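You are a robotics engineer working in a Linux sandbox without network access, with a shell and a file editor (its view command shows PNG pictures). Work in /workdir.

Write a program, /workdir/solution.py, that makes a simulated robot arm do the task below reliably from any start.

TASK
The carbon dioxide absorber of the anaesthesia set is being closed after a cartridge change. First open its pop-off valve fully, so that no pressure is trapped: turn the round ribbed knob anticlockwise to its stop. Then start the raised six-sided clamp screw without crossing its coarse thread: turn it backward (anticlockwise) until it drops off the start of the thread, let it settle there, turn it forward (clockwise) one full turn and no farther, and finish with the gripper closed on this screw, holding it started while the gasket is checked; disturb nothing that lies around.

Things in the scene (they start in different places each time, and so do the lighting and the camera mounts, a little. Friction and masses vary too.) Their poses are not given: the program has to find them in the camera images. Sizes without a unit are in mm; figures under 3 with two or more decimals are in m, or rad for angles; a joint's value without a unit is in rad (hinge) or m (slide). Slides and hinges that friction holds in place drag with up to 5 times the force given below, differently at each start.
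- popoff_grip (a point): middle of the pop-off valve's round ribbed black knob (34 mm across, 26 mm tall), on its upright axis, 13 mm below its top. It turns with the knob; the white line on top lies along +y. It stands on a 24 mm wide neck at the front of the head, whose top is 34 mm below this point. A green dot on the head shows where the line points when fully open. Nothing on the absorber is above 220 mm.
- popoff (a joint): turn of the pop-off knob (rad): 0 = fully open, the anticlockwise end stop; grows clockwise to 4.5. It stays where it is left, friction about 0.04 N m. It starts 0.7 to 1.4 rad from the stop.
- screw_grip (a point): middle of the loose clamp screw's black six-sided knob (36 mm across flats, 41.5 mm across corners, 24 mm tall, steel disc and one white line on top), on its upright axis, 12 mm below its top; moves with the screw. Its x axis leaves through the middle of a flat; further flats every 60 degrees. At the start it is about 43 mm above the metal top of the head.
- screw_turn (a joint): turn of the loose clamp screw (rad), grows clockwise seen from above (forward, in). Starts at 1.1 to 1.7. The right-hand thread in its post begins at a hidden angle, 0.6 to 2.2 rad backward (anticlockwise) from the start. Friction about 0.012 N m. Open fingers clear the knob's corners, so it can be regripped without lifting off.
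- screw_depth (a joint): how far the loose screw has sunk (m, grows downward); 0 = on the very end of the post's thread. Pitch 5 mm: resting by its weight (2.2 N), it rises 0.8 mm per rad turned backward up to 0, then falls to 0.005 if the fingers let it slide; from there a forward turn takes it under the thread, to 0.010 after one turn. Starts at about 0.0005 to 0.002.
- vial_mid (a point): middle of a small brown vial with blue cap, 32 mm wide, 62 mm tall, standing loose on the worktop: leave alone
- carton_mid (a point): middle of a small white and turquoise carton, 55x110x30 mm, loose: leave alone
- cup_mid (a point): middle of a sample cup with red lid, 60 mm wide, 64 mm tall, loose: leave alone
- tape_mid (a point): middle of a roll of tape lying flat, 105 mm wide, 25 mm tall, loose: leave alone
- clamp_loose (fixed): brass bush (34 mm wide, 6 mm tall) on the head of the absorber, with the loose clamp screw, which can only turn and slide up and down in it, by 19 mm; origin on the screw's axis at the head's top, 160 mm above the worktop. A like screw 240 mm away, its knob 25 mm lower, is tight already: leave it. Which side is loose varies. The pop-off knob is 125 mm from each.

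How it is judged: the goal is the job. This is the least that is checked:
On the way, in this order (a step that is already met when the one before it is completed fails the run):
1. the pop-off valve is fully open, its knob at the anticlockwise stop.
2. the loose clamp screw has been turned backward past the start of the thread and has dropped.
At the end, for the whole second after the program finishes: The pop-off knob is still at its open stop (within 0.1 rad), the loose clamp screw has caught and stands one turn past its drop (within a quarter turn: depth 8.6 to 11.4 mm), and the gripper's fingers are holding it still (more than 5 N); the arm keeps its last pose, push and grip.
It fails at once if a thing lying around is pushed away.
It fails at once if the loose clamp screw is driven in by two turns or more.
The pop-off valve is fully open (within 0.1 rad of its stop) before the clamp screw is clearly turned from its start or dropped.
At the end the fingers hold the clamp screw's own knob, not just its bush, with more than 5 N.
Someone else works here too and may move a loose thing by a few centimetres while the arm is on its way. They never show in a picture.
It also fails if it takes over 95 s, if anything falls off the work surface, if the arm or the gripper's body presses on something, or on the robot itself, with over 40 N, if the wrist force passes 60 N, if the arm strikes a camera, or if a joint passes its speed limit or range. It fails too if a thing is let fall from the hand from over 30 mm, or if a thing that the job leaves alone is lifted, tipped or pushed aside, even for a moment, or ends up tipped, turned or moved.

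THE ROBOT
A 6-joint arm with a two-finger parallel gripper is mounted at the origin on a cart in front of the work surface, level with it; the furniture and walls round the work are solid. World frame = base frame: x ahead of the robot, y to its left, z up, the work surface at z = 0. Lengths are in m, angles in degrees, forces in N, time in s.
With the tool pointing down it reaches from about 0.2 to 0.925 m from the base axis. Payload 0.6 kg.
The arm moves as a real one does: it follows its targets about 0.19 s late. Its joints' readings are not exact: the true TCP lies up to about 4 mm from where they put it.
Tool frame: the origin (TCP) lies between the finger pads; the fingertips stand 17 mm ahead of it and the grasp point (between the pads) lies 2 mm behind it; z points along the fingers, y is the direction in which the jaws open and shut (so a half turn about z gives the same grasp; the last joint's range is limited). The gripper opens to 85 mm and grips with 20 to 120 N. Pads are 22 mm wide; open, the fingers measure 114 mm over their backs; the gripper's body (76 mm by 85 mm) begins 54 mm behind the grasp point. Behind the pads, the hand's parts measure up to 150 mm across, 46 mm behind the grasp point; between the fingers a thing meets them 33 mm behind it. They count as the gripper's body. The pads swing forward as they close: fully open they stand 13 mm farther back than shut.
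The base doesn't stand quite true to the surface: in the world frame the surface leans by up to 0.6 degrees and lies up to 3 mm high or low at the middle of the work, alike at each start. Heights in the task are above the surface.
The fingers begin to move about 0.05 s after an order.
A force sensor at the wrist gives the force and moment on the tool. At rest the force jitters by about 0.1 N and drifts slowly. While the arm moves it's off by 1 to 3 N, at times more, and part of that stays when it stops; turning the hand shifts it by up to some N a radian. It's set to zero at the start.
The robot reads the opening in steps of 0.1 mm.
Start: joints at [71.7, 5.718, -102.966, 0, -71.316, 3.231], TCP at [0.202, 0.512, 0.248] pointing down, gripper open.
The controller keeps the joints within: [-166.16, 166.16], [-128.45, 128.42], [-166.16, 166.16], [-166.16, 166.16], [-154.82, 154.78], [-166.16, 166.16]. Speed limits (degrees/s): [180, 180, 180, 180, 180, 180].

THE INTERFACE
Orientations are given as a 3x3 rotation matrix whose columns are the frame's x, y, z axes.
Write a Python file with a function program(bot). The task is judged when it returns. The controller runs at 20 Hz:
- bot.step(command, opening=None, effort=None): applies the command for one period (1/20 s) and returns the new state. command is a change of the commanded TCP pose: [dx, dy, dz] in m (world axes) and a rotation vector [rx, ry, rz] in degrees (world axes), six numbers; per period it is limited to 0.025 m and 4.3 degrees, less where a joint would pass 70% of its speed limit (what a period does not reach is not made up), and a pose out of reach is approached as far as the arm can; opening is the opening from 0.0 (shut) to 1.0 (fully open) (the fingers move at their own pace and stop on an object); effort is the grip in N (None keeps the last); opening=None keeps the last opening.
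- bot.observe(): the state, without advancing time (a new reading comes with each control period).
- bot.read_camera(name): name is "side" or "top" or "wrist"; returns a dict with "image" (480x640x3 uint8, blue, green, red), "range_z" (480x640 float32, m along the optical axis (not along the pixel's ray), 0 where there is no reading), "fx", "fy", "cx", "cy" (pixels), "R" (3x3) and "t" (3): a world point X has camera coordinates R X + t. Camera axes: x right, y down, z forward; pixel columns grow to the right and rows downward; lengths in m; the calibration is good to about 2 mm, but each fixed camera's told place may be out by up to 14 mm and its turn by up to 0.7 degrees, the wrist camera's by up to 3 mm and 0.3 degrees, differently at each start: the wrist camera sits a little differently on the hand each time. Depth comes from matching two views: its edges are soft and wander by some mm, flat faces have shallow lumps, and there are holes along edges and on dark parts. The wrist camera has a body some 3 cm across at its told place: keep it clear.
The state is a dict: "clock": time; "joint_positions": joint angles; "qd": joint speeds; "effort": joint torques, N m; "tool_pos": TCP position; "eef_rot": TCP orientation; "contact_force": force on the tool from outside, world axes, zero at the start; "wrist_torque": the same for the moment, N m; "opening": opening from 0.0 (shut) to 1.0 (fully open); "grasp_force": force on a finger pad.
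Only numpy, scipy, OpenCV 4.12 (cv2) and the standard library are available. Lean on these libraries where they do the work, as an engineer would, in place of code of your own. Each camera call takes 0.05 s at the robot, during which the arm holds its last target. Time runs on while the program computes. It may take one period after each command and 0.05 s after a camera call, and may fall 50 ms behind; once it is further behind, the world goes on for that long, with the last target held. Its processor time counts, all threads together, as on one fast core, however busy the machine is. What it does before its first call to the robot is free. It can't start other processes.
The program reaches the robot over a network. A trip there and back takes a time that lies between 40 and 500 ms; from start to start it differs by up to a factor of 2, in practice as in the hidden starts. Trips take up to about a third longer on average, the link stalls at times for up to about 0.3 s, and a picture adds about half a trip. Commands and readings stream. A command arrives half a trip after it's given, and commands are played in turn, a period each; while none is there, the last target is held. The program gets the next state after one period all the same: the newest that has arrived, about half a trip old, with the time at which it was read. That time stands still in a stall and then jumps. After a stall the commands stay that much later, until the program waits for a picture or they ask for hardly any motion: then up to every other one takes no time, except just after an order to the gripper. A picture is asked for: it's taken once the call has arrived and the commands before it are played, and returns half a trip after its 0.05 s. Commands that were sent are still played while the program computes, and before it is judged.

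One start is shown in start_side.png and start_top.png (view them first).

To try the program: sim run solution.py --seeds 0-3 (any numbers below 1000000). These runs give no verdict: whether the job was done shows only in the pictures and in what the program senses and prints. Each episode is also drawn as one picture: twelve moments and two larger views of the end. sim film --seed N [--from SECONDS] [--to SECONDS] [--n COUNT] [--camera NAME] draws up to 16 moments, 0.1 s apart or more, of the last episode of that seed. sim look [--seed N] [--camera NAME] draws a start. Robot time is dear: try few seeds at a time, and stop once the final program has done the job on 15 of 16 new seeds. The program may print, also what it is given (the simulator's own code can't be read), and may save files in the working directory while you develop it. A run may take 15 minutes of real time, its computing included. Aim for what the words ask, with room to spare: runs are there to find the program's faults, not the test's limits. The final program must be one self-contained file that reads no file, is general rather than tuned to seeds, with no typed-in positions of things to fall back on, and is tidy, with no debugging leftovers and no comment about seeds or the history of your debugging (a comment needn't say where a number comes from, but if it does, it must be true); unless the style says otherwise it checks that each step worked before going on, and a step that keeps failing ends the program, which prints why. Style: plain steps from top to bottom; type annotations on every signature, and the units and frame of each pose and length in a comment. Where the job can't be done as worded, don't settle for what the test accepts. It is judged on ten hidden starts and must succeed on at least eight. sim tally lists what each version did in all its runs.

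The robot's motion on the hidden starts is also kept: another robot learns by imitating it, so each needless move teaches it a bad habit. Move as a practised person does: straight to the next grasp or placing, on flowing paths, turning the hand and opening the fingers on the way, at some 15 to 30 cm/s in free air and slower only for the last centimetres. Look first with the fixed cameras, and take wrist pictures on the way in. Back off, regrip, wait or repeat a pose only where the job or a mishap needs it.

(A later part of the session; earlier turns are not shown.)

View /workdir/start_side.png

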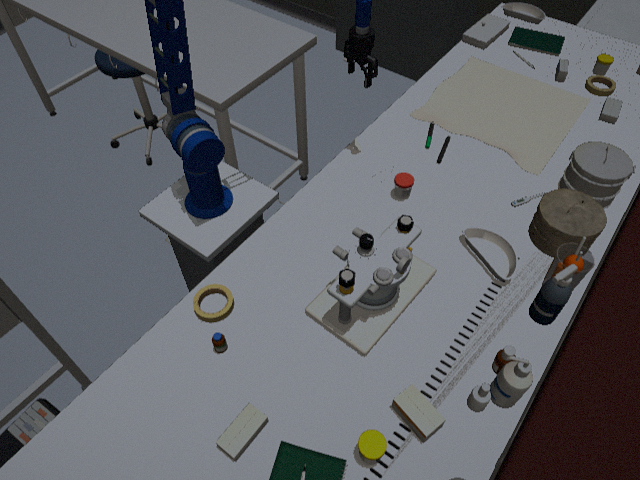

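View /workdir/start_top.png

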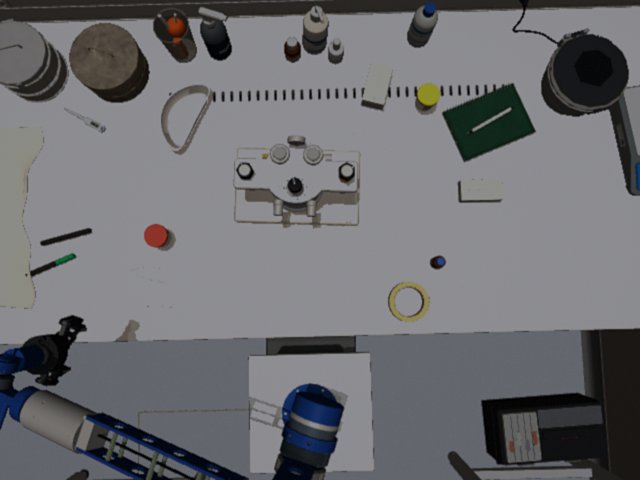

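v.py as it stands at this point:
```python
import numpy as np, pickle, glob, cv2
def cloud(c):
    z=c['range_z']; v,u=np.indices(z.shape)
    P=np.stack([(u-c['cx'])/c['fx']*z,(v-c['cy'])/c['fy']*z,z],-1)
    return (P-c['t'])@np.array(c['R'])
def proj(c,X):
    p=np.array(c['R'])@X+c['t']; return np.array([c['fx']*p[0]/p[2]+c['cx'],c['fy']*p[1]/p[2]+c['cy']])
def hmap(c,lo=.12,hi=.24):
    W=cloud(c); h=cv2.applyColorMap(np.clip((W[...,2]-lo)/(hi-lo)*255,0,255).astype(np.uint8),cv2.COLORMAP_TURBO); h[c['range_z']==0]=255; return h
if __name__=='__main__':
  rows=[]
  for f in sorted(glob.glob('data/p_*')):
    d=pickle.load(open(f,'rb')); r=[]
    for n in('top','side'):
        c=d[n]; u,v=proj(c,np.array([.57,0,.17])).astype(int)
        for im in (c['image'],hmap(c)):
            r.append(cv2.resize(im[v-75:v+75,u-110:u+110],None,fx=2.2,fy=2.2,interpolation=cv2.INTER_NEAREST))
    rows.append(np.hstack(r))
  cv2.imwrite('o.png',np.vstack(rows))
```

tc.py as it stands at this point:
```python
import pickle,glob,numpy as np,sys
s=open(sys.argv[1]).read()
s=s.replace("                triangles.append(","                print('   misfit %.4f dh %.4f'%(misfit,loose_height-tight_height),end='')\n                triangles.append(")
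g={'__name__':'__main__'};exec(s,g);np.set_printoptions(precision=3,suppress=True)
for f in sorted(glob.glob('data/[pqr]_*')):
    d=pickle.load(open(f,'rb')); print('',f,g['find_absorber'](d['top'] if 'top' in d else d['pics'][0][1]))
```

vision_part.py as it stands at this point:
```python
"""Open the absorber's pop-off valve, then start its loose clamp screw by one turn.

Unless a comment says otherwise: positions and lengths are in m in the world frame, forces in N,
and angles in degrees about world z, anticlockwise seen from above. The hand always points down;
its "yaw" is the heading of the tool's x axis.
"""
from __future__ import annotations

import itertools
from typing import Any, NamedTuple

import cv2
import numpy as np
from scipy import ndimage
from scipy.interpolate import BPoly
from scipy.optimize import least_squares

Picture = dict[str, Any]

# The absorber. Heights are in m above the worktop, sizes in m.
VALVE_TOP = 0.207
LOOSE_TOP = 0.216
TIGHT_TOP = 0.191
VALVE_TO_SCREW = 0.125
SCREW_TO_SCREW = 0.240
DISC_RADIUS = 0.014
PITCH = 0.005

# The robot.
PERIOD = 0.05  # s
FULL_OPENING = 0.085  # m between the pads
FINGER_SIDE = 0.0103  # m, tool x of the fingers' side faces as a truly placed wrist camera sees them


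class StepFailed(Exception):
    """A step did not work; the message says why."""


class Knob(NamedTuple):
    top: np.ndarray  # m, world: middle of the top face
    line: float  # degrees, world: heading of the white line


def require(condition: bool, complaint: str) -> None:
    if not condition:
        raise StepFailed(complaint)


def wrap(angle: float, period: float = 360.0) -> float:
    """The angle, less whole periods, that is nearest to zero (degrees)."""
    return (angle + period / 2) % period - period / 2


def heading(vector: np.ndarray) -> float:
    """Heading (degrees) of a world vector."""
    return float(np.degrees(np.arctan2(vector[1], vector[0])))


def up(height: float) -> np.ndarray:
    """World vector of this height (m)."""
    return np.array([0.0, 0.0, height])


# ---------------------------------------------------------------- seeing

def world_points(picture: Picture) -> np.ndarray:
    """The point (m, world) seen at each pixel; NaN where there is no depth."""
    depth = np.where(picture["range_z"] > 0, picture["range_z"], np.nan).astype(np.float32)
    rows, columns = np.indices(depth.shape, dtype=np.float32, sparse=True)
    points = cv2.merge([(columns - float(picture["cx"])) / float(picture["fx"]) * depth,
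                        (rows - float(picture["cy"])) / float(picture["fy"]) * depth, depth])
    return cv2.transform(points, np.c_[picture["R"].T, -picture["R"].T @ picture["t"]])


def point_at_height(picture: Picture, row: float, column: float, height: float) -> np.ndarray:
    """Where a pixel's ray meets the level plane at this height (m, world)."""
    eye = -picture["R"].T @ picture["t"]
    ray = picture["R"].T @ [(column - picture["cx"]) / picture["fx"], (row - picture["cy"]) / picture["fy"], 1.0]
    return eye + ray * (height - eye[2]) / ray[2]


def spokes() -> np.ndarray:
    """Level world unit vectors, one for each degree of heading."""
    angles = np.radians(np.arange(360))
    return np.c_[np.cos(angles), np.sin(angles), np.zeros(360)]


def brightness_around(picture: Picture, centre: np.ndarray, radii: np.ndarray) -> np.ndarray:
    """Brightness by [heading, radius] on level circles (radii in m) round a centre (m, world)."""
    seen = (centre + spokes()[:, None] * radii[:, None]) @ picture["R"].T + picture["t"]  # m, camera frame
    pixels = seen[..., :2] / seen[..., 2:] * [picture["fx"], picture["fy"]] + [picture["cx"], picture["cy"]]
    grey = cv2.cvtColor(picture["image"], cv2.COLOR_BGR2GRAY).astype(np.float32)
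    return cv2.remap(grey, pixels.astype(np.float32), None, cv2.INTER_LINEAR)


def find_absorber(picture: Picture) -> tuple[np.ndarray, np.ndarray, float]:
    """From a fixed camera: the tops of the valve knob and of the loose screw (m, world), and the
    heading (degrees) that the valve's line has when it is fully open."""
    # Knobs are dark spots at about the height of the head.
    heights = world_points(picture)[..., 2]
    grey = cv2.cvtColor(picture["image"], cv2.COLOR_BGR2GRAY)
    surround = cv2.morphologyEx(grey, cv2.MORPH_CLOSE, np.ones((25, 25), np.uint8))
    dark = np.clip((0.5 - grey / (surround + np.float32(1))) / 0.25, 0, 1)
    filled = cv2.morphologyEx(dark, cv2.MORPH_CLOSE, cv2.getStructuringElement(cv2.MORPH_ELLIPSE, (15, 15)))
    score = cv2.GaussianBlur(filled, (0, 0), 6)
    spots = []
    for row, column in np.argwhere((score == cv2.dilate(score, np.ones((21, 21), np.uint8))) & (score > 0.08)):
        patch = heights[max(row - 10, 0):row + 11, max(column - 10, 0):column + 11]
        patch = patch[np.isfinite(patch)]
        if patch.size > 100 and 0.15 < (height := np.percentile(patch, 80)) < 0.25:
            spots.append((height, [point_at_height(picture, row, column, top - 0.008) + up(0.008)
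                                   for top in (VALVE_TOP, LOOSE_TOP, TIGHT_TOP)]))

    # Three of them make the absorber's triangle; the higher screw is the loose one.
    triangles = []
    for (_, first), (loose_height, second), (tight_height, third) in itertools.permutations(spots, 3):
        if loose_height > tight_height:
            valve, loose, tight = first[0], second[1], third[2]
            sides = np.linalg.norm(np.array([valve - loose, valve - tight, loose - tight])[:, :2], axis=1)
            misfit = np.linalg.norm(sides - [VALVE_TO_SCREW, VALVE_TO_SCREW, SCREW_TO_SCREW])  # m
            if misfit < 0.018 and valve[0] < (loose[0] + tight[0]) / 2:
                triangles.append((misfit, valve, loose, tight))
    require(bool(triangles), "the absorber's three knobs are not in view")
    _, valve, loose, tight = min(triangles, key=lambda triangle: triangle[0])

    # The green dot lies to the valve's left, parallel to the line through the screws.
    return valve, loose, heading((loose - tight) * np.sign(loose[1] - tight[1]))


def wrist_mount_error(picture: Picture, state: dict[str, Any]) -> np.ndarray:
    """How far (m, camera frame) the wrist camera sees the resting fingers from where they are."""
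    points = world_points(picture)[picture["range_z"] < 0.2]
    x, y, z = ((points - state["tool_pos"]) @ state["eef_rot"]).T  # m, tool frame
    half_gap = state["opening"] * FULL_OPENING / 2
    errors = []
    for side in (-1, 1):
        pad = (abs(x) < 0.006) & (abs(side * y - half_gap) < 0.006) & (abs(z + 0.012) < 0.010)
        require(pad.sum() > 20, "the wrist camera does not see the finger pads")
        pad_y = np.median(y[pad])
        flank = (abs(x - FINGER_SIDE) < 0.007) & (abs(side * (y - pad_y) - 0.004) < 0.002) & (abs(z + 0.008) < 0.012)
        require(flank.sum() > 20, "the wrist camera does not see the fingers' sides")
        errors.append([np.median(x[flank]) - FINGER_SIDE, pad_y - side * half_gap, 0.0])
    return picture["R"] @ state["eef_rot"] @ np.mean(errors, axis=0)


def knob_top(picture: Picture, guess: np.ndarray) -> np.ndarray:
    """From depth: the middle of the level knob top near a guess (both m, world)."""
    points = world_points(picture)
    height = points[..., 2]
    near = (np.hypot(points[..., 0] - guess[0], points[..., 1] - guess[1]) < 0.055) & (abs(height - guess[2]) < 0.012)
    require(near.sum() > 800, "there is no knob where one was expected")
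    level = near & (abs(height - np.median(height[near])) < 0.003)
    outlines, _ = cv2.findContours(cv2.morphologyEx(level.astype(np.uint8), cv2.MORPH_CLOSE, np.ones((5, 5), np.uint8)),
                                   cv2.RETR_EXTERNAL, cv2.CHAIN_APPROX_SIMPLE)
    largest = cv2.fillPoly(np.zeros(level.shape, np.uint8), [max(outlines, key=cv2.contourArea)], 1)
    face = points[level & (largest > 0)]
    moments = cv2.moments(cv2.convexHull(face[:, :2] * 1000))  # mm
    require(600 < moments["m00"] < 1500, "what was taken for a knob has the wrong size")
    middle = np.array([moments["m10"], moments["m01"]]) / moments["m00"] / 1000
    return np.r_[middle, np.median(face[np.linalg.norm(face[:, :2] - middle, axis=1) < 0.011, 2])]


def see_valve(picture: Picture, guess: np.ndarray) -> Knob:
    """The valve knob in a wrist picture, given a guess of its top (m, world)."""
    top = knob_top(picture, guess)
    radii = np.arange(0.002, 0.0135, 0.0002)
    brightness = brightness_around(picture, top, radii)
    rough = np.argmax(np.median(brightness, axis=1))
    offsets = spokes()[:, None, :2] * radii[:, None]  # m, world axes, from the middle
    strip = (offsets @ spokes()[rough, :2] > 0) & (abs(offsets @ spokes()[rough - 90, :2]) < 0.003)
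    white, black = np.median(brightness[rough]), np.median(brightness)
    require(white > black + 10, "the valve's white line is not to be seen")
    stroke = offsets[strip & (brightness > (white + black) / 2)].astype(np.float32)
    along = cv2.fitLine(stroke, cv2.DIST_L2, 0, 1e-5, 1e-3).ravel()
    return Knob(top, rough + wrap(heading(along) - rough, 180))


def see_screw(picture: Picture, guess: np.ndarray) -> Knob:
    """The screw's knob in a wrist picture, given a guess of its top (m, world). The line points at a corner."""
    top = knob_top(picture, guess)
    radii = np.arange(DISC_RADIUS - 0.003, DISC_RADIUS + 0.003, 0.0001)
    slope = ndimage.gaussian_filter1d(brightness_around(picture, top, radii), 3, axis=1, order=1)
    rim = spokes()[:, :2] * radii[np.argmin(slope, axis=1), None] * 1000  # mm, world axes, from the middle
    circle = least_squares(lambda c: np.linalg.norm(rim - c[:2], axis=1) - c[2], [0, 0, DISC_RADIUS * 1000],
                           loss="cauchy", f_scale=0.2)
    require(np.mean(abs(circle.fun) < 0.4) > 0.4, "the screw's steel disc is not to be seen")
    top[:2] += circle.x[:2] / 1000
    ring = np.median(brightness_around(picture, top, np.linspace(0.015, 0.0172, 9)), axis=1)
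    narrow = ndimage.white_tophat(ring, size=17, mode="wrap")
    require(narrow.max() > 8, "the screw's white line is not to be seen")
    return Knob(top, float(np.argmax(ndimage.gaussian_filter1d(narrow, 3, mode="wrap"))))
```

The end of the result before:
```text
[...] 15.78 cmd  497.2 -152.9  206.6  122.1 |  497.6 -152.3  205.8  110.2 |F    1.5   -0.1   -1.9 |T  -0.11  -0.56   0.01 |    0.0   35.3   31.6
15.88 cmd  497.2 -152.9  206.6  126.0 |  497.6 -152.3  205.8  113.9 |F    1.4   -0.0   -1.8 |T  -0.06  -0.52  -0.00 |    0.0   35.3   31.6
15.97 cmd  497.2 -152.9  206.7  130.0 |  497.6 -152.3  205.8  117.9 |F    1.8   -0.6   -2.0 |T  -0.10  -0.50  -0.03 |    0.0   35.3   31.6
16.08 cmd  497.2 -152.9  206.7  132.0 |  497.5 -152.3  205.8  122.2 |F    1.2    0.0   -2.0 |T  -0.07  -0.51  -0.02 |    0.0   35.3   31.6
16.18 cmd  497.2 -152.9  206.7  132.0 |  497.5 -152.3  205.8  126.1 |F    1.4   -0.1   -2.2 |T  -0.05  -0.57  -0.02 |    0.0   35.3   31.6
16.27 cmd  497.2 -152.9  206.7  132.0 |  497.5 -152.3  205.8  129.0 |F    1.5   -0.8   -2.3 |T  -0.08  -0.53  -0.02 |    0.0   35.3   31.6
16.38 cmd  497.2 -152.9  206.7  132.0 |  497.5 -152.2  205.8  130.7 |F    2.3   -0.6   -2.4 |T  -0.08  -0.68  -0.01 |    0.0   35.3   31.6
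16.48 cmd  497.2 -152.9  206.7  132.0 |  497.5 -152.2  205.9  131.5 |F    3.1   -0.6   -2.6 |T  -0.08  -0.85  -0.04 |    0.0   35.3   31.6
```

```bash
cd /workdir; cat > v3.py <<'E'
from v import *
import sys
d=pickle.load(open(sys.argv[1],'rb')); w=[d['pics'][int(i)][1] for i in sys.argv[2:]]
cv2.imwrite('o.png',np.vstack([np.hstack([cv2.convertScaleAbs(c['image'],alpha=1.6) for c in w]),np.hstack([hmap(c,.18,.23) for c in w])]))
E
python3 v3.py data/r_65716.pkl 1 3 5
```

View /workdir/o.png

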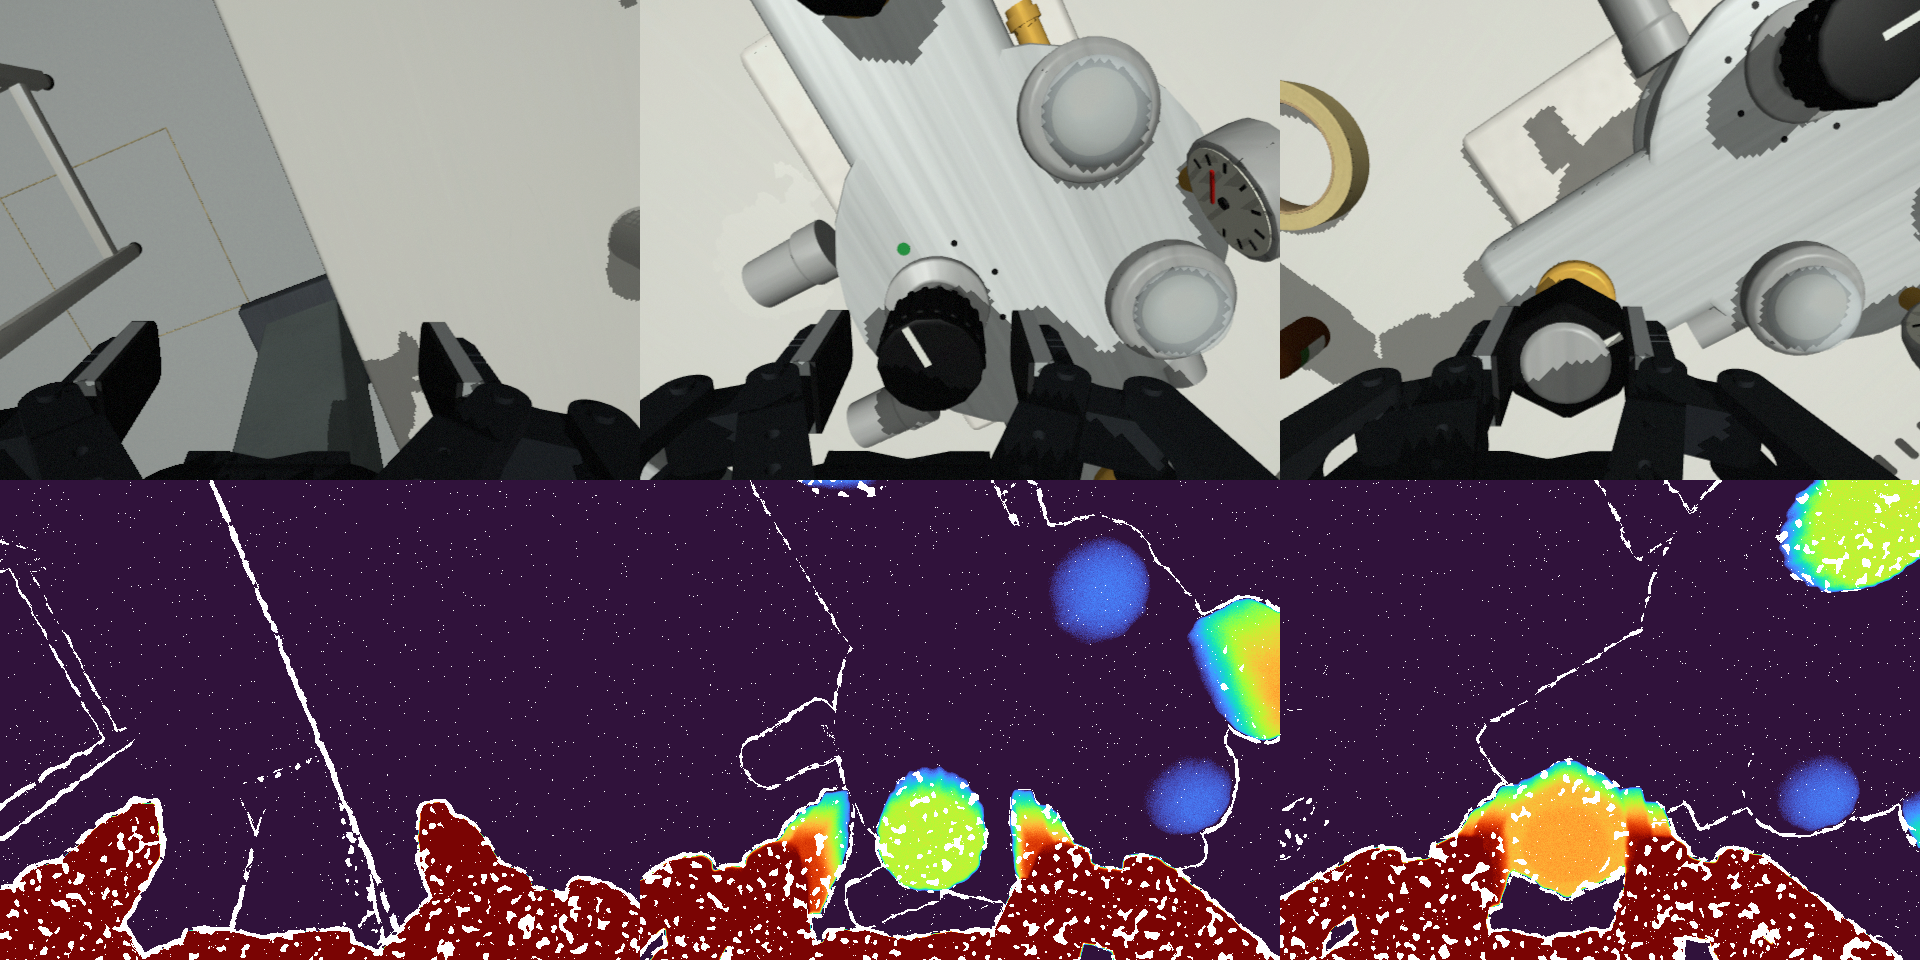

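```bash
cd /workdir; cat > solution.py <<'E'
"""Open the absorber's pop-off valve, then start its loose clamp screw by one turn.

Angles are in degrees about world z, anticlockwise seen from above. The hand always points down;
its "yaw" is the world heading of the tool's x axis. The job's steps are listed in program().
"""
import itertools
from typing import Any, Callable, NamedTuple

import cv2
import numpy as np
from scipy import ndimage
from scipy.interpolate import BPoly
from scipy.optimize import least_squares

Picture = dict[str, Any]

# The absorber.
VALVE_TOP = 0.207  # m, world z of the pop-off knob's top
LOOSE_TOP = 0.216  # m, world z of the loose screw's top
TIGHT_TOP = 0.191  # m, world z of the tight screw's top
VALVE_TO_SCREW = 0.125  # m, level, between the axes
SCREW_TO_SCREW = 0.240  # m, level, between the axes
VALVE_WIDTH = 0.034  # m, across the knob
SCREW_WIDTH = 0.036  # m, across the knob's flats
DISC_RADIUS = 0.014  # m, from the screw's axis to the rim of its steel disc
PITCH = 0.005  # m along world z per turn
FLAT_STEP = 60.0  # degrees from one flat to the next
LONGEST_BACK_TURN = 146.0  # degrees: the farthest start of the thread, and some to spare

# The robot.
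PERIOD = 0.05  # s
FULL_OPENING = 0.085  # m between the pads, along tool y
FINGER_SIDE = 0.0103  # m, tool x at which a truly placed wrist camera sees the fingers' sides
WRIST_RANGE = 162.0  # degrees used each way of the last joint's range

# The way of working.
TRAVEL_SPEED = 0.28  # m/s
APPROACH_SPEED = 0.15  # m/s
TURN_SPEED = 80.0  # degrees/s
FEELING_SPEED = 45.0  # degrees/s while feeling for the start of the thread
CREEP_SPEED = 12.0  # degrees/s while feeling for the valve's stop
RAMP_TIME = 0.35  # s to speed up or slow down
LOOK_HEIGHT = 0.055  # m along world z, TCP above a knob's top for the picture on the way in
GRIP_DEPTH = 0.009  # m along world z, TCP below a knob's top when gripping
APPROACH_GAP = 0.060  # m between the pads on the way to and from a knob
REGRIP_GAP = 0.050  # m between the pads: clears the screw's corners
SETTLE_GAP = 0.043  # m between the pads: lets the screw slide
GRIP_FORCE = 25.0  # N
FEELING_PUSH = 9.0  # N down on the screw while turning it backward
TRIES = 3


class StepFailed(Exception):
    """A step did not work; the message says why."""


class Knob(NamedTuple):
    top: np.ndarray  # m, world: middle of the top face
    line: float  # degrees, world: heading of the white line


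def require(condition: bool, complaint: str) -> None:
    if not condition:
        raise StepFailed(complaint)


def wrap(angle: float, period: float = 360.0) -> float:
    """The angle, less whole periods, that is nearest to zero (degrees)."""
    return (angle + period / 2) % period - period / 2


def heading(vector: np.ndarray) -> float:
    """Heading (degrees) of a world vector."""
    return float(np.degrees(np.arctan2(vector[1], vector[0])))


def direction(headings: float | np.ndarray) -> np.ndarray:
    """The level world unit vector of each heading (degrees)."""
    angles = np.radians(headings)
    return np.stack([np.cos(angles), np.sin(angles), np.zeros_like(angles)], axis=-1)


def up(height: float) -> np.ndarray:
    """The upright world vector of this height (m)."""
    return np.array([0.0, 0.0, height])


# ---------------------------------------------------------------- seeing

def world_points(picture: Picture) -> np.ndarray:
    """The point (m, world) seen at each pixel; NaN where there is no depth."""
    depth = np.where(picture["range_z"] > 0, picture["range_z"], np.nan).astype(np.float32)  # m, camera z
    rows, columns = np.indices(depth.shape, dtype=np.float32, sparse=True)
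    points = cv2.merge([(columns - float(picture["cx"])) / float(picture["fx"]) * depth,
                        (rows - float(picture["cy"])) / float(picture["fy"]) * depth, depth])  # m, camera frame
    return cv2.transform(points, np.c_[picture["R"].T, -picture["R"].T @ picture["t"]])


def point_at_height(picture: Picture, row: float, column: float, height: float) -> np.ndarray:
    """Where (m, world) a pixel's ray meets the level plane at this height (m, world z)."""
    eye = -picture["R"].T @ picture["t"]  # m, world
    ray = picture["R"].T @ [(column - picture["cx"]) / picture["fx"], (row - picture["cy"]) / picture["fy"], 1.0]
    return eye + ray * (height - eye[2]) / ray[2]


def brightness_around(picture: Picture, centre: np.ndarray, radii: np.ndarray) -> np.ndarray:
    """Brightness by [degree of heading, radius] on level circles (radii in m) round a centre (m, world)."""
    points = centre + direction(np.arange(360))[:, None] * radii[:, None]  # m, world
    seen = points @ picture["R"].T + picture["t"]  # m, camera frame
    pixels = seen[..., :2] / seen[..., 2:] * [picture["fx"], picture["fy"]] + [picture["cx"], picture["cy"]]
    grey = cv2.cvtColor(picture["image"], cv2.COLOR_BGR2GRAY).astype(np.float32)
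    return cv2.remap(grey, pixels.astype(np.float32), None, cv2.INTER_LINEAR)


def round_kernel(size: int) -> np.ndarray:
    """A disc this many pixels across."""
    return cv2.getStructuringElement(cv2.MORPH_ELLIPSE, (size, size))


def find_absorber(picture: Picture) -> tuple[np.ndarray, np.ndarray, float]:
    """From the top camera: roughly the tops of the valve knob and of the loose screw (m, world),
    and the heading (degrees, world) that the valve's line has when it is fully open."""
    # Knobs are dark spots at about the height of the head.
    heights = world_points(picture)[..., 2]  # m, world z
    raised = cv2.morphologyEx((heights > 0.14).astype(np.uint8), cv2.MORPH_CLOSE, round_kernel(13))
    grey = cv2.cvtColor(picture["image"], cv2.COLOR_BGR2GRAY)
    surround = cv2.morphologyEx(grey, cv2.MORPH_CLOSE, np.ones((25, 25), np.uint8))
    dark = np.clip((0.45 - grey / (surround + np.float32(1))) / 0.3, 0, 1) * raised
    score = cv2.GaussianBlur(cv2.morphologyEx(dark, cv2.MORPH_CLOSE, round_kernel(13)), (0, 0), 6)
    spots = []
    for row, column in np.argwhere((score == cv2.dilate(score, np.ones((21, 21), np.uint8))) & (score > 0.05)):
        patch = heights[max(row - 10, 0):row + 11, max(column - 10, 0):column + 11]  # m, world z
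        patch = patch[np.isfinite(patch)]
        if patch.size > 100 and 0.15 < (height := np.percentile(patch, 80)) < 0.25:
            # Its top (m, world) if it is each of the knobs; the dark middle lies a little below the top.
            spots.append((height, [point_at_height(picture, row, column, top - 0.008) + up(0.008)
                                   for top in (VALVE_TOP, LOOSE_TOP, TIGHT_TOP)]))

    # Three of them make the absorber's triangle, valve in front; the higher screw is the loose one.
    best_misfit, screws = 0.025, None  # m, in the triangle's sides
    for (_, first), (loose_height, second), (tight_height, third) in itertools.permutations(spots, 3):
        valve, loose, tight = first[0], second[1], third[2]  # m, world
        if loose_height > tight_height and valve[0] < (loose[0] + tight[0]) / 2:
            sides = np.linalg.norm(np.array([valve - loose, valve - tight, loose - tight])[:, :2], axis=1)  # m, level
            misfit = np.linalg.norm(sides - [VALVE_TO_SCREW, VALVE_TO_SCREW, SCREW_TO_SCREW])
            if misfit < best_misfit:
                best_misfit, screws = misfit, (loose, tight)
    require(screws is not None, "the absorber's three knobs are not in view")
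    loose, tight = screws

    # The green dot lies to the valve's left, parallel to the line through the screws.
    open_line = heading((loose - tight) * np.sign(loose[1] - tight[1]))
    standoff = np.sqrt(VALVE_TO_SCREW ** 2 - (SCREW_TO_SCREW / 2) ** 2)  # m, level, from that line to the valve
    valve = (loose + tight) / 2 + standoff * direction(open_line + 90)  # m, world
    return np.r_[valve[:2], VALVE_TOP], loose, open_line


def wrist_mount_error(picture: Picture, state: dict[str, Any]) -> np.ndarray:
    """How far (m, camera frame) the wrist camera sees the resting fingers from where they are."""
    points = world_points(picture)[picture["range_z"] < 0.2]  # m, world
    x, y, z = ((points - state["tool_pos"]) @ state["eef_rot"]).T  # m, tool frame
    half_gap = state["opening"] * FULL_OPENING / 2  # m, tool y
    errors = []  # m, tool frame
    for side in (-1, 1):
        pad = (abs(x) < 0.006) & (abs(side * y - half_gap) < 0.006) & (abs(z + 0.012) < 0.010)
        require(pad.sum() > 20, "the wrist camera does not see the finger pads")
        pad_y = np.median(y[pad])  # m, tool y
        flank = (abs(x - FINGER_SIDE) < 0.007) & (abs(side * (y - pad_y) - 0.004) < 0.002) & (abs(z + 0.008) < 0.012)
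        require(flank.sum() > 20, "the wrist camera does not see the fingers' sides")
        errors.append([np.median(x[flank]) - FINGER_SIDE, pad_y - side * half_gap, 0.0])
    return picture["R"] @ state["eef_rot"] @ np.mean(errors, axis=0)


def top_on_axis(points: np.ndarray, axis: np.ndarray) -> np.ndarray:
    """The middle of a knob's top face, given a point of its axis near that face (all m, world)."""
    offsets = points - axis.astype(np.float32)  # m, world axes
    face = (np.hypot(offsets[..., 0], offsets[..., 1]) < 0.011) & (abs(offsets[..., 2]) < 0.012)
    require(face.sum() > 100, "the knob's top is not to be seen")
    return axis + up(np.median(offsets[face][:, 2]))


def top_nearby(points: np.ndarray, guess: np.ndarray) -> np.ndarray:
    """The middle of a knob's top face, given a guess that may be centimetres off (all m, world)."""
    heights = points[..., 2]  # m, world z
    near = (np.hypot(points[..., 0] - guess[0], points[..., 1] - guess[1]) < 0.06) & (abs(heights - guess[2]) < 0.012)
    require(near.sum() > 800, "there is no knob where one was expected")
    level = near & (abs(heights - np.percentile(heights[near], 50, method="nearest")) < 0.003)
    outlines, _ = cv2.findContours(cv2.morphologyEx(level.astype(np.uint8), cv2.MORPH_CLOSE, round_kernel(5)),
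                                   cv2.RETR_EXTERNAL, cv2.CHAIN_APPROX_SIMPLE)
    largest = cv2.fillPoly(np.zeros(level.shape, np.uint8), [max(outlines, key=cv2.contourArea)], 1)
    face = points[level & (largest > 0)]  # m, world
    moments = cv2.moments(cv2.convexHull(face[:, :2] * 1000))  # mm, world
    require(600 < moments["m00"] < 1500, "what was taken for a knob has the wrong size")
    middle = np.array([moments["m10"], moments["m01"]]) / moments["m00"] / 1000  # m, world x and y
    return top_on_axis(face, np.r_[middle, np.median(face[:, 2])])


def see_valve(picture: Picture, find_top: Callable[..., np.ndarray], guess: np.ndarray) -> Knob:
    """The valve knob in a wrist picture, given a guess of its top (m, world)."""
    top = find_top(world_points(picture), guess)  # m, world
    radii = np.arange(0.002, 0.0135, 0.0002)  # m from the axis: the length of the white line
    brightness = brightness_around(picture, top, radii)
    rough = int(np.argmax(np.median(brightness, axis=1)))
    offsets = direction(np.arange(360))[:, None] * radii[:, None]  # m, world axes, from the top's middle
    strip = (offsets @ direction(rough) > 0) & (abs(offsets @ direction(rough + 90)) < 0.003)
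    white, black = np.median(brightness[rough]), np.median(brightness)
    require(white > black + 10, "the valve's white line is not to be seen")
    stroke = offsets[strip & (brightness > (white + black) / 2)][:, :2].astype(np.float32)
    along = cv2.fitLine(stroke, cv2.DIST_L2, 0, 1e-5, 1e-3).ravel()
    return Knob(top, rough + wrap(heading(along) - rough, 180))


def circle_misfit(circle: np.ndarray, rim: np.ndarray) -> np.ndarray:
    """How far each rim point lies outside the circle [x, y, radius] (all mm, world axes)."""
    return np.linalg.norm(rim - circle[:2], axis=1) - circle[2]


def see_screw(picture: Picture, find_top: Callable[..., np.ndarray], guess: np.ndarray) -> Knob:
    """The screw's knob in a wrist picture, given a guess of its top (m, world). Its line points at a corner."""
    top = find_top(world_points(picture), guess)  # m, world
    radii = np.arange(DISC_RADIUS - 0.003, DISC_RADIUS + 0.003, 0.0001)  # m from the axis
    slope = ndimage.gaussian_filter1d(brightness_around(picture, top, radii), 3, axis=1, order=1)
    rim = direction(np.arange(360))[:, :2] * radii[np.argmin(slope, axis=1), None] * 1000  # mm, world axes, from top
    fit = least_squares(circle_misfit, [0, 0, DISC_RADIUS * 1000], args=(rim,), loss="cauchy", f_scale=0.2)
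    require(np.mean(abs(fit.fun) < 0.4) > 0.4, "the screw's steel disc is not to be seen")
    top[:2] += fit.x[:2] / 1000
    outside = DISC_RADIUS + np.linspace(0.001, 0.0032, 9)  # m from the axis: the length of the white line
    narrow = ndimage.white_tophat(np.median(brightness_around(picture, top, outside), axis=1), size=17, mode="wrap")
    require(narrow.max() > 8, "the screw's white line is not to be seen")
    return Knob(top, float(np.argmax(ndimage.gaussian_filter1d(narrow, 3, mode="wrap"))))


# ---------------------------------------------------------------- moving

def progress(cruise_time: float) -> np.ndarray:
    """The share of a move done after each period, from 0 to 1, with soft ends. cruise_time (s) is
    what the move would take at full speed."""
    ramp = np.hanning(round(RAMP_TIME / PERIOD) + 2)[1:-1]
    speeds = np.convolve(np.ones(max(int(np.ceil(cruise_time / PERIOD)), 1)), ramp)
    return np.r_[0.0, np.cumsum(speeds) / speeds.sum()]


class Arm:
    """The robot, with the pose last commanded and the newest readings."""

    def __init__(self, bot: Any) -> None:
        self.bot = bot
        self.state = bot.observe()
        self.position = np.array(self.state["tool_pos"])  # m, world: commanded TCP
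        self.yaw = heading(self.state["eef_rot"][:, 0])  # degrees, world: commanded
        self.force_zero = np.zeros(3)  # N, world: the sensor's reading with nothing touched
        self.mount_error = np.zeros(3)  # m, wrist camera frame

    def true_yaw(self) -> float:
        """The yaw (degrees, world) in the newest reading."""
        return self.yaw + wrap(heading(self.state["eef_rot"][:, 0]) - self.yaw)

    def middle_yaw(self) -> float:
        """The yaw (degrees, world) at which the last joint would be in the middle of its range."""
        return self.true_yaw() + self.state["joint_positions"][5]

    def gap(self) -> float:
        """The distance between the pads (m, along tool y)."""
        return self.state["opening"] * FULL_OPENING

    def force(self) -> np.ndarray:
        """The force (N, world) on the hand."""
        return self.state["contact_force"] - self.force_zero

    def twist(self) -> float:
        """The size of the moment (N m) on the hand about world z."""
        return abs(self.state["wrist_torque"][2])

    def holds(self, width: float) -> bool:
        """Whether the fingers grip a thing of this width (m, along tool y)."""
        return self.state["grasp_force"] > GRIP_FORCE / 2 and -0.004 < self.gap() - width < 0.002

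    def has_arrived(self, distance: float, angle: float) -> bool:
        """Whether the hand is within this distance (m, world) and angle (degrees) of its commanded pose."""
        off = np.linalg.norm(self.state["tool_pos"] - self.position)  # m, world
        return off < distance and abs(self.true_yaw() - self.yaw) < angle

    def look(self, camera: str, interpret: Callable[..., Any], *hints: Any) -> Any:
        """Take a picture and interpret it; take another if that fails."""
        for tries_left in reversed(range(TRIES)):
            picture = dict(self.bot.read_camera(camera))
            if camera == "wrist":
                picture["t"] = picture["t"] + self.mount_error
            self.state = self.bot.observe()
            try:
                return interpret(picture, *hints)
            except StepFailed:
                if not tries_left:
                    raise

    def step(self, shift: np.ndarray, turn: float = 0.0) -> None:
        """Move the commanded pose for one period by a shift (m, world) and a turn (degrees)."""
        self.position = self.position + shift
        self.yaw += turn
        self.state = self.bot.step([*shift, 0.0, 0.0, turn])

    def order_gap(self, gap: float) -> None:
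        """Start the fingers towards this distance between the pads (m, along tool y)."""
        self.state = self.bot.step([0.0] * 6, gap / FULL_OPENING, GRIP_FORCE)

    def move(self, corners: list[np.ndarray], yaw: float, speed: float) -> None:
        """Sweep along a curve that rounds the corners (m, world) and ends at the last of them,
        at this speed (m/s), turning to the yaw (degrees, world) on the way."""
        curve = BPoly(np.array([self.position, *corners])[:, None], [0, 1])(np.linspace(0, 1, 100))  # m, world
        along = np.r_[0.0, np.cumsum(np.linalg.norm(np.diff(curve, axis=0), axis=1))]  # m along the curve
        first_yaw = self.yaw
        for share in progress(max(along[-1] / speed, abs(yaw - first_yaw) / TURN_SPEED))[1:]:
            point = np.array([np.interp(share * along[-1], along, values) for values in curve.T])  # m, world
            self.step(point - self.position, first_yaw + share * (yaw - first_yaw) - self.yaw)
            require(np.linalg.norm(self.force()) < 20, "the hand met something on its way")

    def grip(self, width: float) -> bool:
        """Close the fingers as the hand arrives; whether they hold a thing of this width (m, along tool y)."""
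        for _ in range(40):
            if self.has_arrived(0.006, 4.0):
                break
            self.step(np.zeros(3))
        require(self.has_arrived(0.006, 4.0), "the hand did not reach the knob")
        self.order_gap(0.0)
        free_forces = [self.state["contact_force"]]  # N, world
        for _ in range(30):
            self.step(np.zeros(3))
            if self.holds(width):
                self.force_zero = np.median(free_forces, axis=0)
                return True
            if self.state["grasp_force"] < 1:
                free_forces.append(self.state["contact_force"])
        return False

    def release(self, gap: float) -> None:
        """Open the fingers to this gap (m, along tool y); returns once they are off the knob."""
        free_gap = min(self.gap() + 0.002, gap - 0.001)  # m, along tool y
        self.order_gap(gap)
        for _ in range(40):
            if self.gap() > free_gap and self.state["grasp_force"] < 1:
                return
            self.step(np.zeros(3))
        raise StepFailed("the fingers did not open")

    def turn_held(self, turn: float, pitch: float = 0.0, push: float = 0.0) -> None:
        """Turn the held knob (degrees) for one period, following its pitch (m along world z per turn),
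        giving way to side forces and keeping up a downward push (N)."""
        excess = self.force() - up(push)  # N, world
        excess[:2] -= np.clip(excess[:2], -1.5, 1.5)
        give = np.clip(excess, -20, 20) * [0.00015, 0.00015, 0.00022]  # m/s, world
        self.step(give * PERIOD + up(pitch * turn / 360), turn)
        require(np.linalg.norm(self.force()) < 40, "the knob pushes back too hard")


# ---------------------------------------------------------------- the job

def descend_onto(arm: Arm, knob: Knob, yaw: float) -> None:
    """Line up above a knob, turning to the yaw (degrees, world), and sink the open fingers round it."""
    above = knob.top + up(LOOK_HEIGHT * 0.8)  # m, world
    arm.move([above, above - up(0.01), knob.top - up(GRIP_DEPTH)], yaw, APPROACH_SPEED)


def reach_valve(arm: Arm, guess: np.ndarray) -> Knob:
    """Bring the open fingers round the valve knob, whose top is near the guess (m, world)."""
    yaw = heading(guess) - 40  # degrees, world: the valve's turn then ends near the yaw needed at the screw
    lookout = guess + up(LOOK_HEIGHT)  # m, world
    arm.order_gap(APPROACH_GAP)
    arm.move([(arm.position + lookout) / 2 + up(0.03), lookout], yaw, TRAVEL_SPEED)
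    valve = arm.look("wrist", see_valve, top_nearby, guess)
    descend_onto(arm, valve, yaw)
    return valve


def turn_to_stop(arm: Arm, expected: float) -> bool:
    """Turn the held valve anticlockwise by the expected angle (degrees) and creep on; whether its stop was felt."""
    twists = []  # N m
    for turn in np.diff(progress(expected / TURN_SPEED)) * expected:
        arm.turn_held(turn)
        twists.append(arm.twist())
    stop_twist = np.median(twists) + 0.2  # N m
    for _ in range(50):
        if arm.twist() > stop_twist:
            return True
        arm.turn_held(CREEP_SPEED * PERIOD if arm.yaw - arm.true_yaw() < 8 else 0.0)
    return False


def open_valve(arm: Arm, valve: Knob, open_line: float) -> None:
    """Turn the valve to its stop, where its line has the heading open_line (degrees, world), and let go."""
    for _ in range(TRIES):
        at_stop = arm.grip(VALVE_WIDTH) and turn_to_stop(arm, float(np.clip(wrap(open_line - valve.line), 0, 85)))
        arm.release(APPROACH_GAP)
        valve = arm.look("wrist", see_valve, top_on_axis, valve.top)
        if wrap(open_line - valve.line) < (8 if at_stop else 3):
            print(f"Valve open: its line is {abs(wrap(open_line - valve.line)):.0f} degrees from the open position.")
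            return
    raise StepFailed("the pop-off valve does not reach its open stop")


def reach_screw(arm: Arm, guess: np.ndarray) -> Knob:
    """Bring the open fingers round the flats of the loose screw, whose top is near the guess (m, world)."""
    wound = WRIST_RANGE - LONGEST_BACK_TURN - FLAT_STEP / 2  # degrees from mid-range: leaves room to turn backward
    lookout = guess + up(LOOK_HEIGHT)  # m, world
    lifted = np.r_[arm.position[:2], lookout[2]]  # m, world
    middle_yaw = arm.middle_yaw() + heading(guess) - heading(arm.position)  # degrees, world, at the screw
    arm.move([lifted, lifted, lookout], middle_yaw + wound, TRAVEL_SPEED)
    screw = arm.look("wrist", see_screw, top_nearby, guess)
    descend_onto(arm, screw, arm.yaw + wrap(screw.line - arm.yaw, FLAT_STEP))
    return screw


def grip_flats(arm: Arm) -> None:
    """Close the fingers on two flats of the screw between them; look again if they miss."""
    for _ in range(TRIES):
        if arm.grip(SCREW_WIDTH):
            return
        arm.release(REGRIP_GAP)
        screw = arm.look("wrist", see_screw, top_on_axis, arm.position + up(GRIP_DEPTH))
        arm.move([screw.top - up(GRIP_DEPTH)], arm.yaw + wrap(screw.line - arm.yaw, FLAT_STEP), APPROACH_SPEED)
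    raise StepFailed("the fingers do not close on the screw's flats")


def feel_for_drop(arm: Arm, last_yaw: float) -> float:
    """Lean on the held screw and turn it backward, up to last_yaw, until the thread no longer carries
    the push. Returns the yaw reached at that moment (both degrees, world)."""
    for _ in range(80):
        if arm.force()[2] > FEELING_PUSH / 2:
            break
        arm.turn_held(0.0, PITCH, FEELING_PUSH)
    require(arm.force()[2] > FEELING_PUSH / 2, "the screw does not rest on its thread")
    for count in range(1, 140):
        if arm.force()[2] < 1.0 or arm.true_yaw() > last_yaw - 2:
            break
        speed = FEELING_SPEED * min(count * PERIOD / RAMP_TIME, 1.0)  # degrees/s
        arm.turn_held(min(speed * PERIOD, last_yaw - arm.yaw), PITCH, FEELING_PUSH)
    return arm.true_yaw()


def drop_screw(arm: Arm, screw: Knob) -> tuple[Knob, float]:
    """Turn the screw backward off the start of its thread and let it settle by its own weight.
    Returns the settled knob and how far (degrees) it stands behind the start of the thread."""
    last_yaw = arm.yaw + LONGEST_BACK_TURN  # degrees, world
    for _ in range(TRIES):
        grip_flats(arm)
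        drop_yaw = feel_for_drop(arm, last_yaw)  # degrees, world
        arm.release(SETTLE_GAP)
        settled = arm.look("wrist", see_screw, top_on_axis, screw.top)
        sunk = screw.top[2] - settled.top[2]  # m, down world z
        if sunk > 0.002:
            print(f"Screw dropped: it rests {sunk * 1000:.1f} mm lower than it stood.")
            return settled, arm.yaw + wrap(settled.line - arm.yaw, FLAT_STEP) - drop_yaw
    raise StepFailed("the screw does not drop off the start of its thread")


def turn_forward(arm: Arm, angle: float) -> None:
    """Turn the held screw clockwise by this angle (degrees), sinking with its thread."""
    for turn in np.diff(progress(angle / TURN_SPEED)) * angle:
        arm.turn_held(-turn, PITCH, push=2.0)
        require(arm.twist() < 0.7, "the screw binds: its thread may be crossed")


def start_screw(arm: Arm, settled: Knob, behind: float) -> None:
    """Turn the screw, which stands this far (degrees) behind the start of its thread, to one turn past it.
    That is more than the wrist's range, so it takes two strokes."""
    total = behind + 360  # degrees
    arm.move([settled.top - up(GRIP_DEPTH)], arm.yaw + wrap(settled.line - arm.yaw, FLAT_STEP), APPROACH_SPEED)
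    grip_flats(arm)
    room = arm.yaw - (arm.middle_yaw() - WRIST_RANGE)  # degrees
    second_stroke = np.ceil((total - room) / FLAT_STEP) * FLAT_STEP  # degrees
    first_stroke = total - second_stroke  # degrees
    turn_forward(arm, first_stroke)
    arm.release(REGRIP_GAP)
    arm.move([settled.top - up(GRIP_DEPTH + PITCH * first_stroke / 360)], arm.yaw + second_stroke, APPROACH_SPEED)
    grip_flats(arm)
    turn_forward(arm, second_stroke)


def hold_and_check(arm: Arm, settled: Knob, behind: float) -> None:
    """Come to rest holding the screw, and check it against where it settled, this far (degrees)
    behind the start of its thread."""
    for _ in range(30):
        if arm.has_arrived(0.006, 2.0):
            break
        arm.turn_held(0.0)
    screw = arm.look("wrist", see_screw, top_on_axis, settled.top - up(PITCH))
    turned = 360 + wrap(settled.line - behind - screw.line)  # degrees past the drop
    sunk = settled.top[2] - screw.top[2] - PITCH * behind / 360  # m, down world z, past the drop
    outcome = f"{turned:.0f} degrees and {sunk * 1000:.1f} mm past its drop"
    require(abs(turned - 360) < 30 and abs(sunk - PITCH) < 0.0012, f"the screw stands {outcome}, not one turn")
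    require(arm.holds(SCREW_WIDTH), "the fingers have lost the screw")
    print(f"Screw started: {outcome}, held with {arm.state['grasp_force']:.0f} N.")


def program(bot: Any) -> None:
    arm = Arm(bot)
    try:
        # 1. Find the absorber, and true the wrist camera against the fingers.
        valve_guess, screw_guess, open_line = arm.look("top", find_absorber)  # m, m, degrees; world
        arm.mount_error = arm.look("wrist", wrist_mount_error, arm.state)

        # 2. Open the pop-off valve fully.
        valve = reach_valve(arm, valve_guess)
        open_valve(arm, valve, open_line)

        # 3. Go to the loose screw; the top camera is off there by about as much as at the valve.
        screw = reach_screw(arm, screw_guess + valve.top - valve_guess)

        # 4. Turn it backward until it drops, and let it settle.
        settled, behind = drop_screw(arm, screw)

        # 5. Turn it forward one full turn from the drop, and keep holding it.
        start_screw(arm, settled, behind)
        hold_and_check(arm, settled, behind)
    except StepFailed as failure:
        print(f"Stopped: {failure}.")
E
sed -i 's/s=s.replace(.*/s=s.replace("                best_misfit, screws = misfit","                print(\\"   misfit %.4f dh %.4f\\"%(misfit,loose_height-tight_height),len(spots),end=\\"\\")\\n                best_misfit, screws = misfit")/' tc.py; python3 tc.py solution.py; cat solution.py harness.py > dev.py; sim run dev.py --seeds 5-6
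```

```text
   misfit 0.0061 dh 0.0221 7 data/p_3210.pkl (array([0.508, 0.087, 0.207]), array([ 0.577, -0.014,  0.216]), 107.3905453053849)
   misfit 0.0010 dh 0.0180 7 data/p_4209.pkl (array([ 0.537, -0.031,  0.207]), array([ 0.529, -0.156,  0.216]), 69.64291519505699)
   misfit 0.0073 dh 0.0124 18   misfit 0.0036 dh 0.0228 18 data/p_6571.pkl (array([ 0.509, -0.025,  0.207]), array([ 0.509, -0.149,  0.216]), 73.60301520110832)
   misfit 0.0089 dh 0.0220 10 data/q_11978.pkl (array([ 0.479, -0.06 ,  0.207]), array([ 0.521, -0.174,  0.216]), 93.05974449439489)
   misfit 0.0137 dh 0.0223 12 data/q_2544.pkl (array([0.54 , 0.055, 0.207]), array([0.591, 0.164, 0.216]), 82.03432011625526)
   misfit 0.0073 dh 0.0124 18   misfit 0.0036 dh 0.0228 18 data/r_65716.pkl (array([ 0.509, -0.025,  0.207]), array([ 0.509, -0.149,  0.216]), 73.60301520110832)
seed 5: ran (22.82 s)
  peaks (forces smoothed over 0.04 s; joint_speed as a share of its limit): {'wrist_N': 12.06, 'joint_speed': 0.42}
  printed:
    Valve open: its line is 1 degrees from the open position.
    Screw dropped: it rests 3.3 mm lower than it stood.
    Screw started: 355 degrees and 5.0 mm past its drop, held with 30 N.
    data/r_25447.pkl
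seed 6: ran (22.64 s)
  peaks (forces smoothed over 0.04 s; joint_speed as a share of its limit): {'wrist_N': 10.17, 'joint_speed': 0.42}
  printed:
    Valve open: its line is 1 degrees from the open position.
    Screw dropped: it rests 3.8 mm lower than it stood.
    Screw started: 355 degrees and 5.0 mm past its drop, held with 29 N.
    data/r_346523.pkl
seed 5 drawn, picture: /workdir/pics/film_8_5.png
seed 6 drawn, picture: /workdir/pics/film_8_6.png
2 run
```

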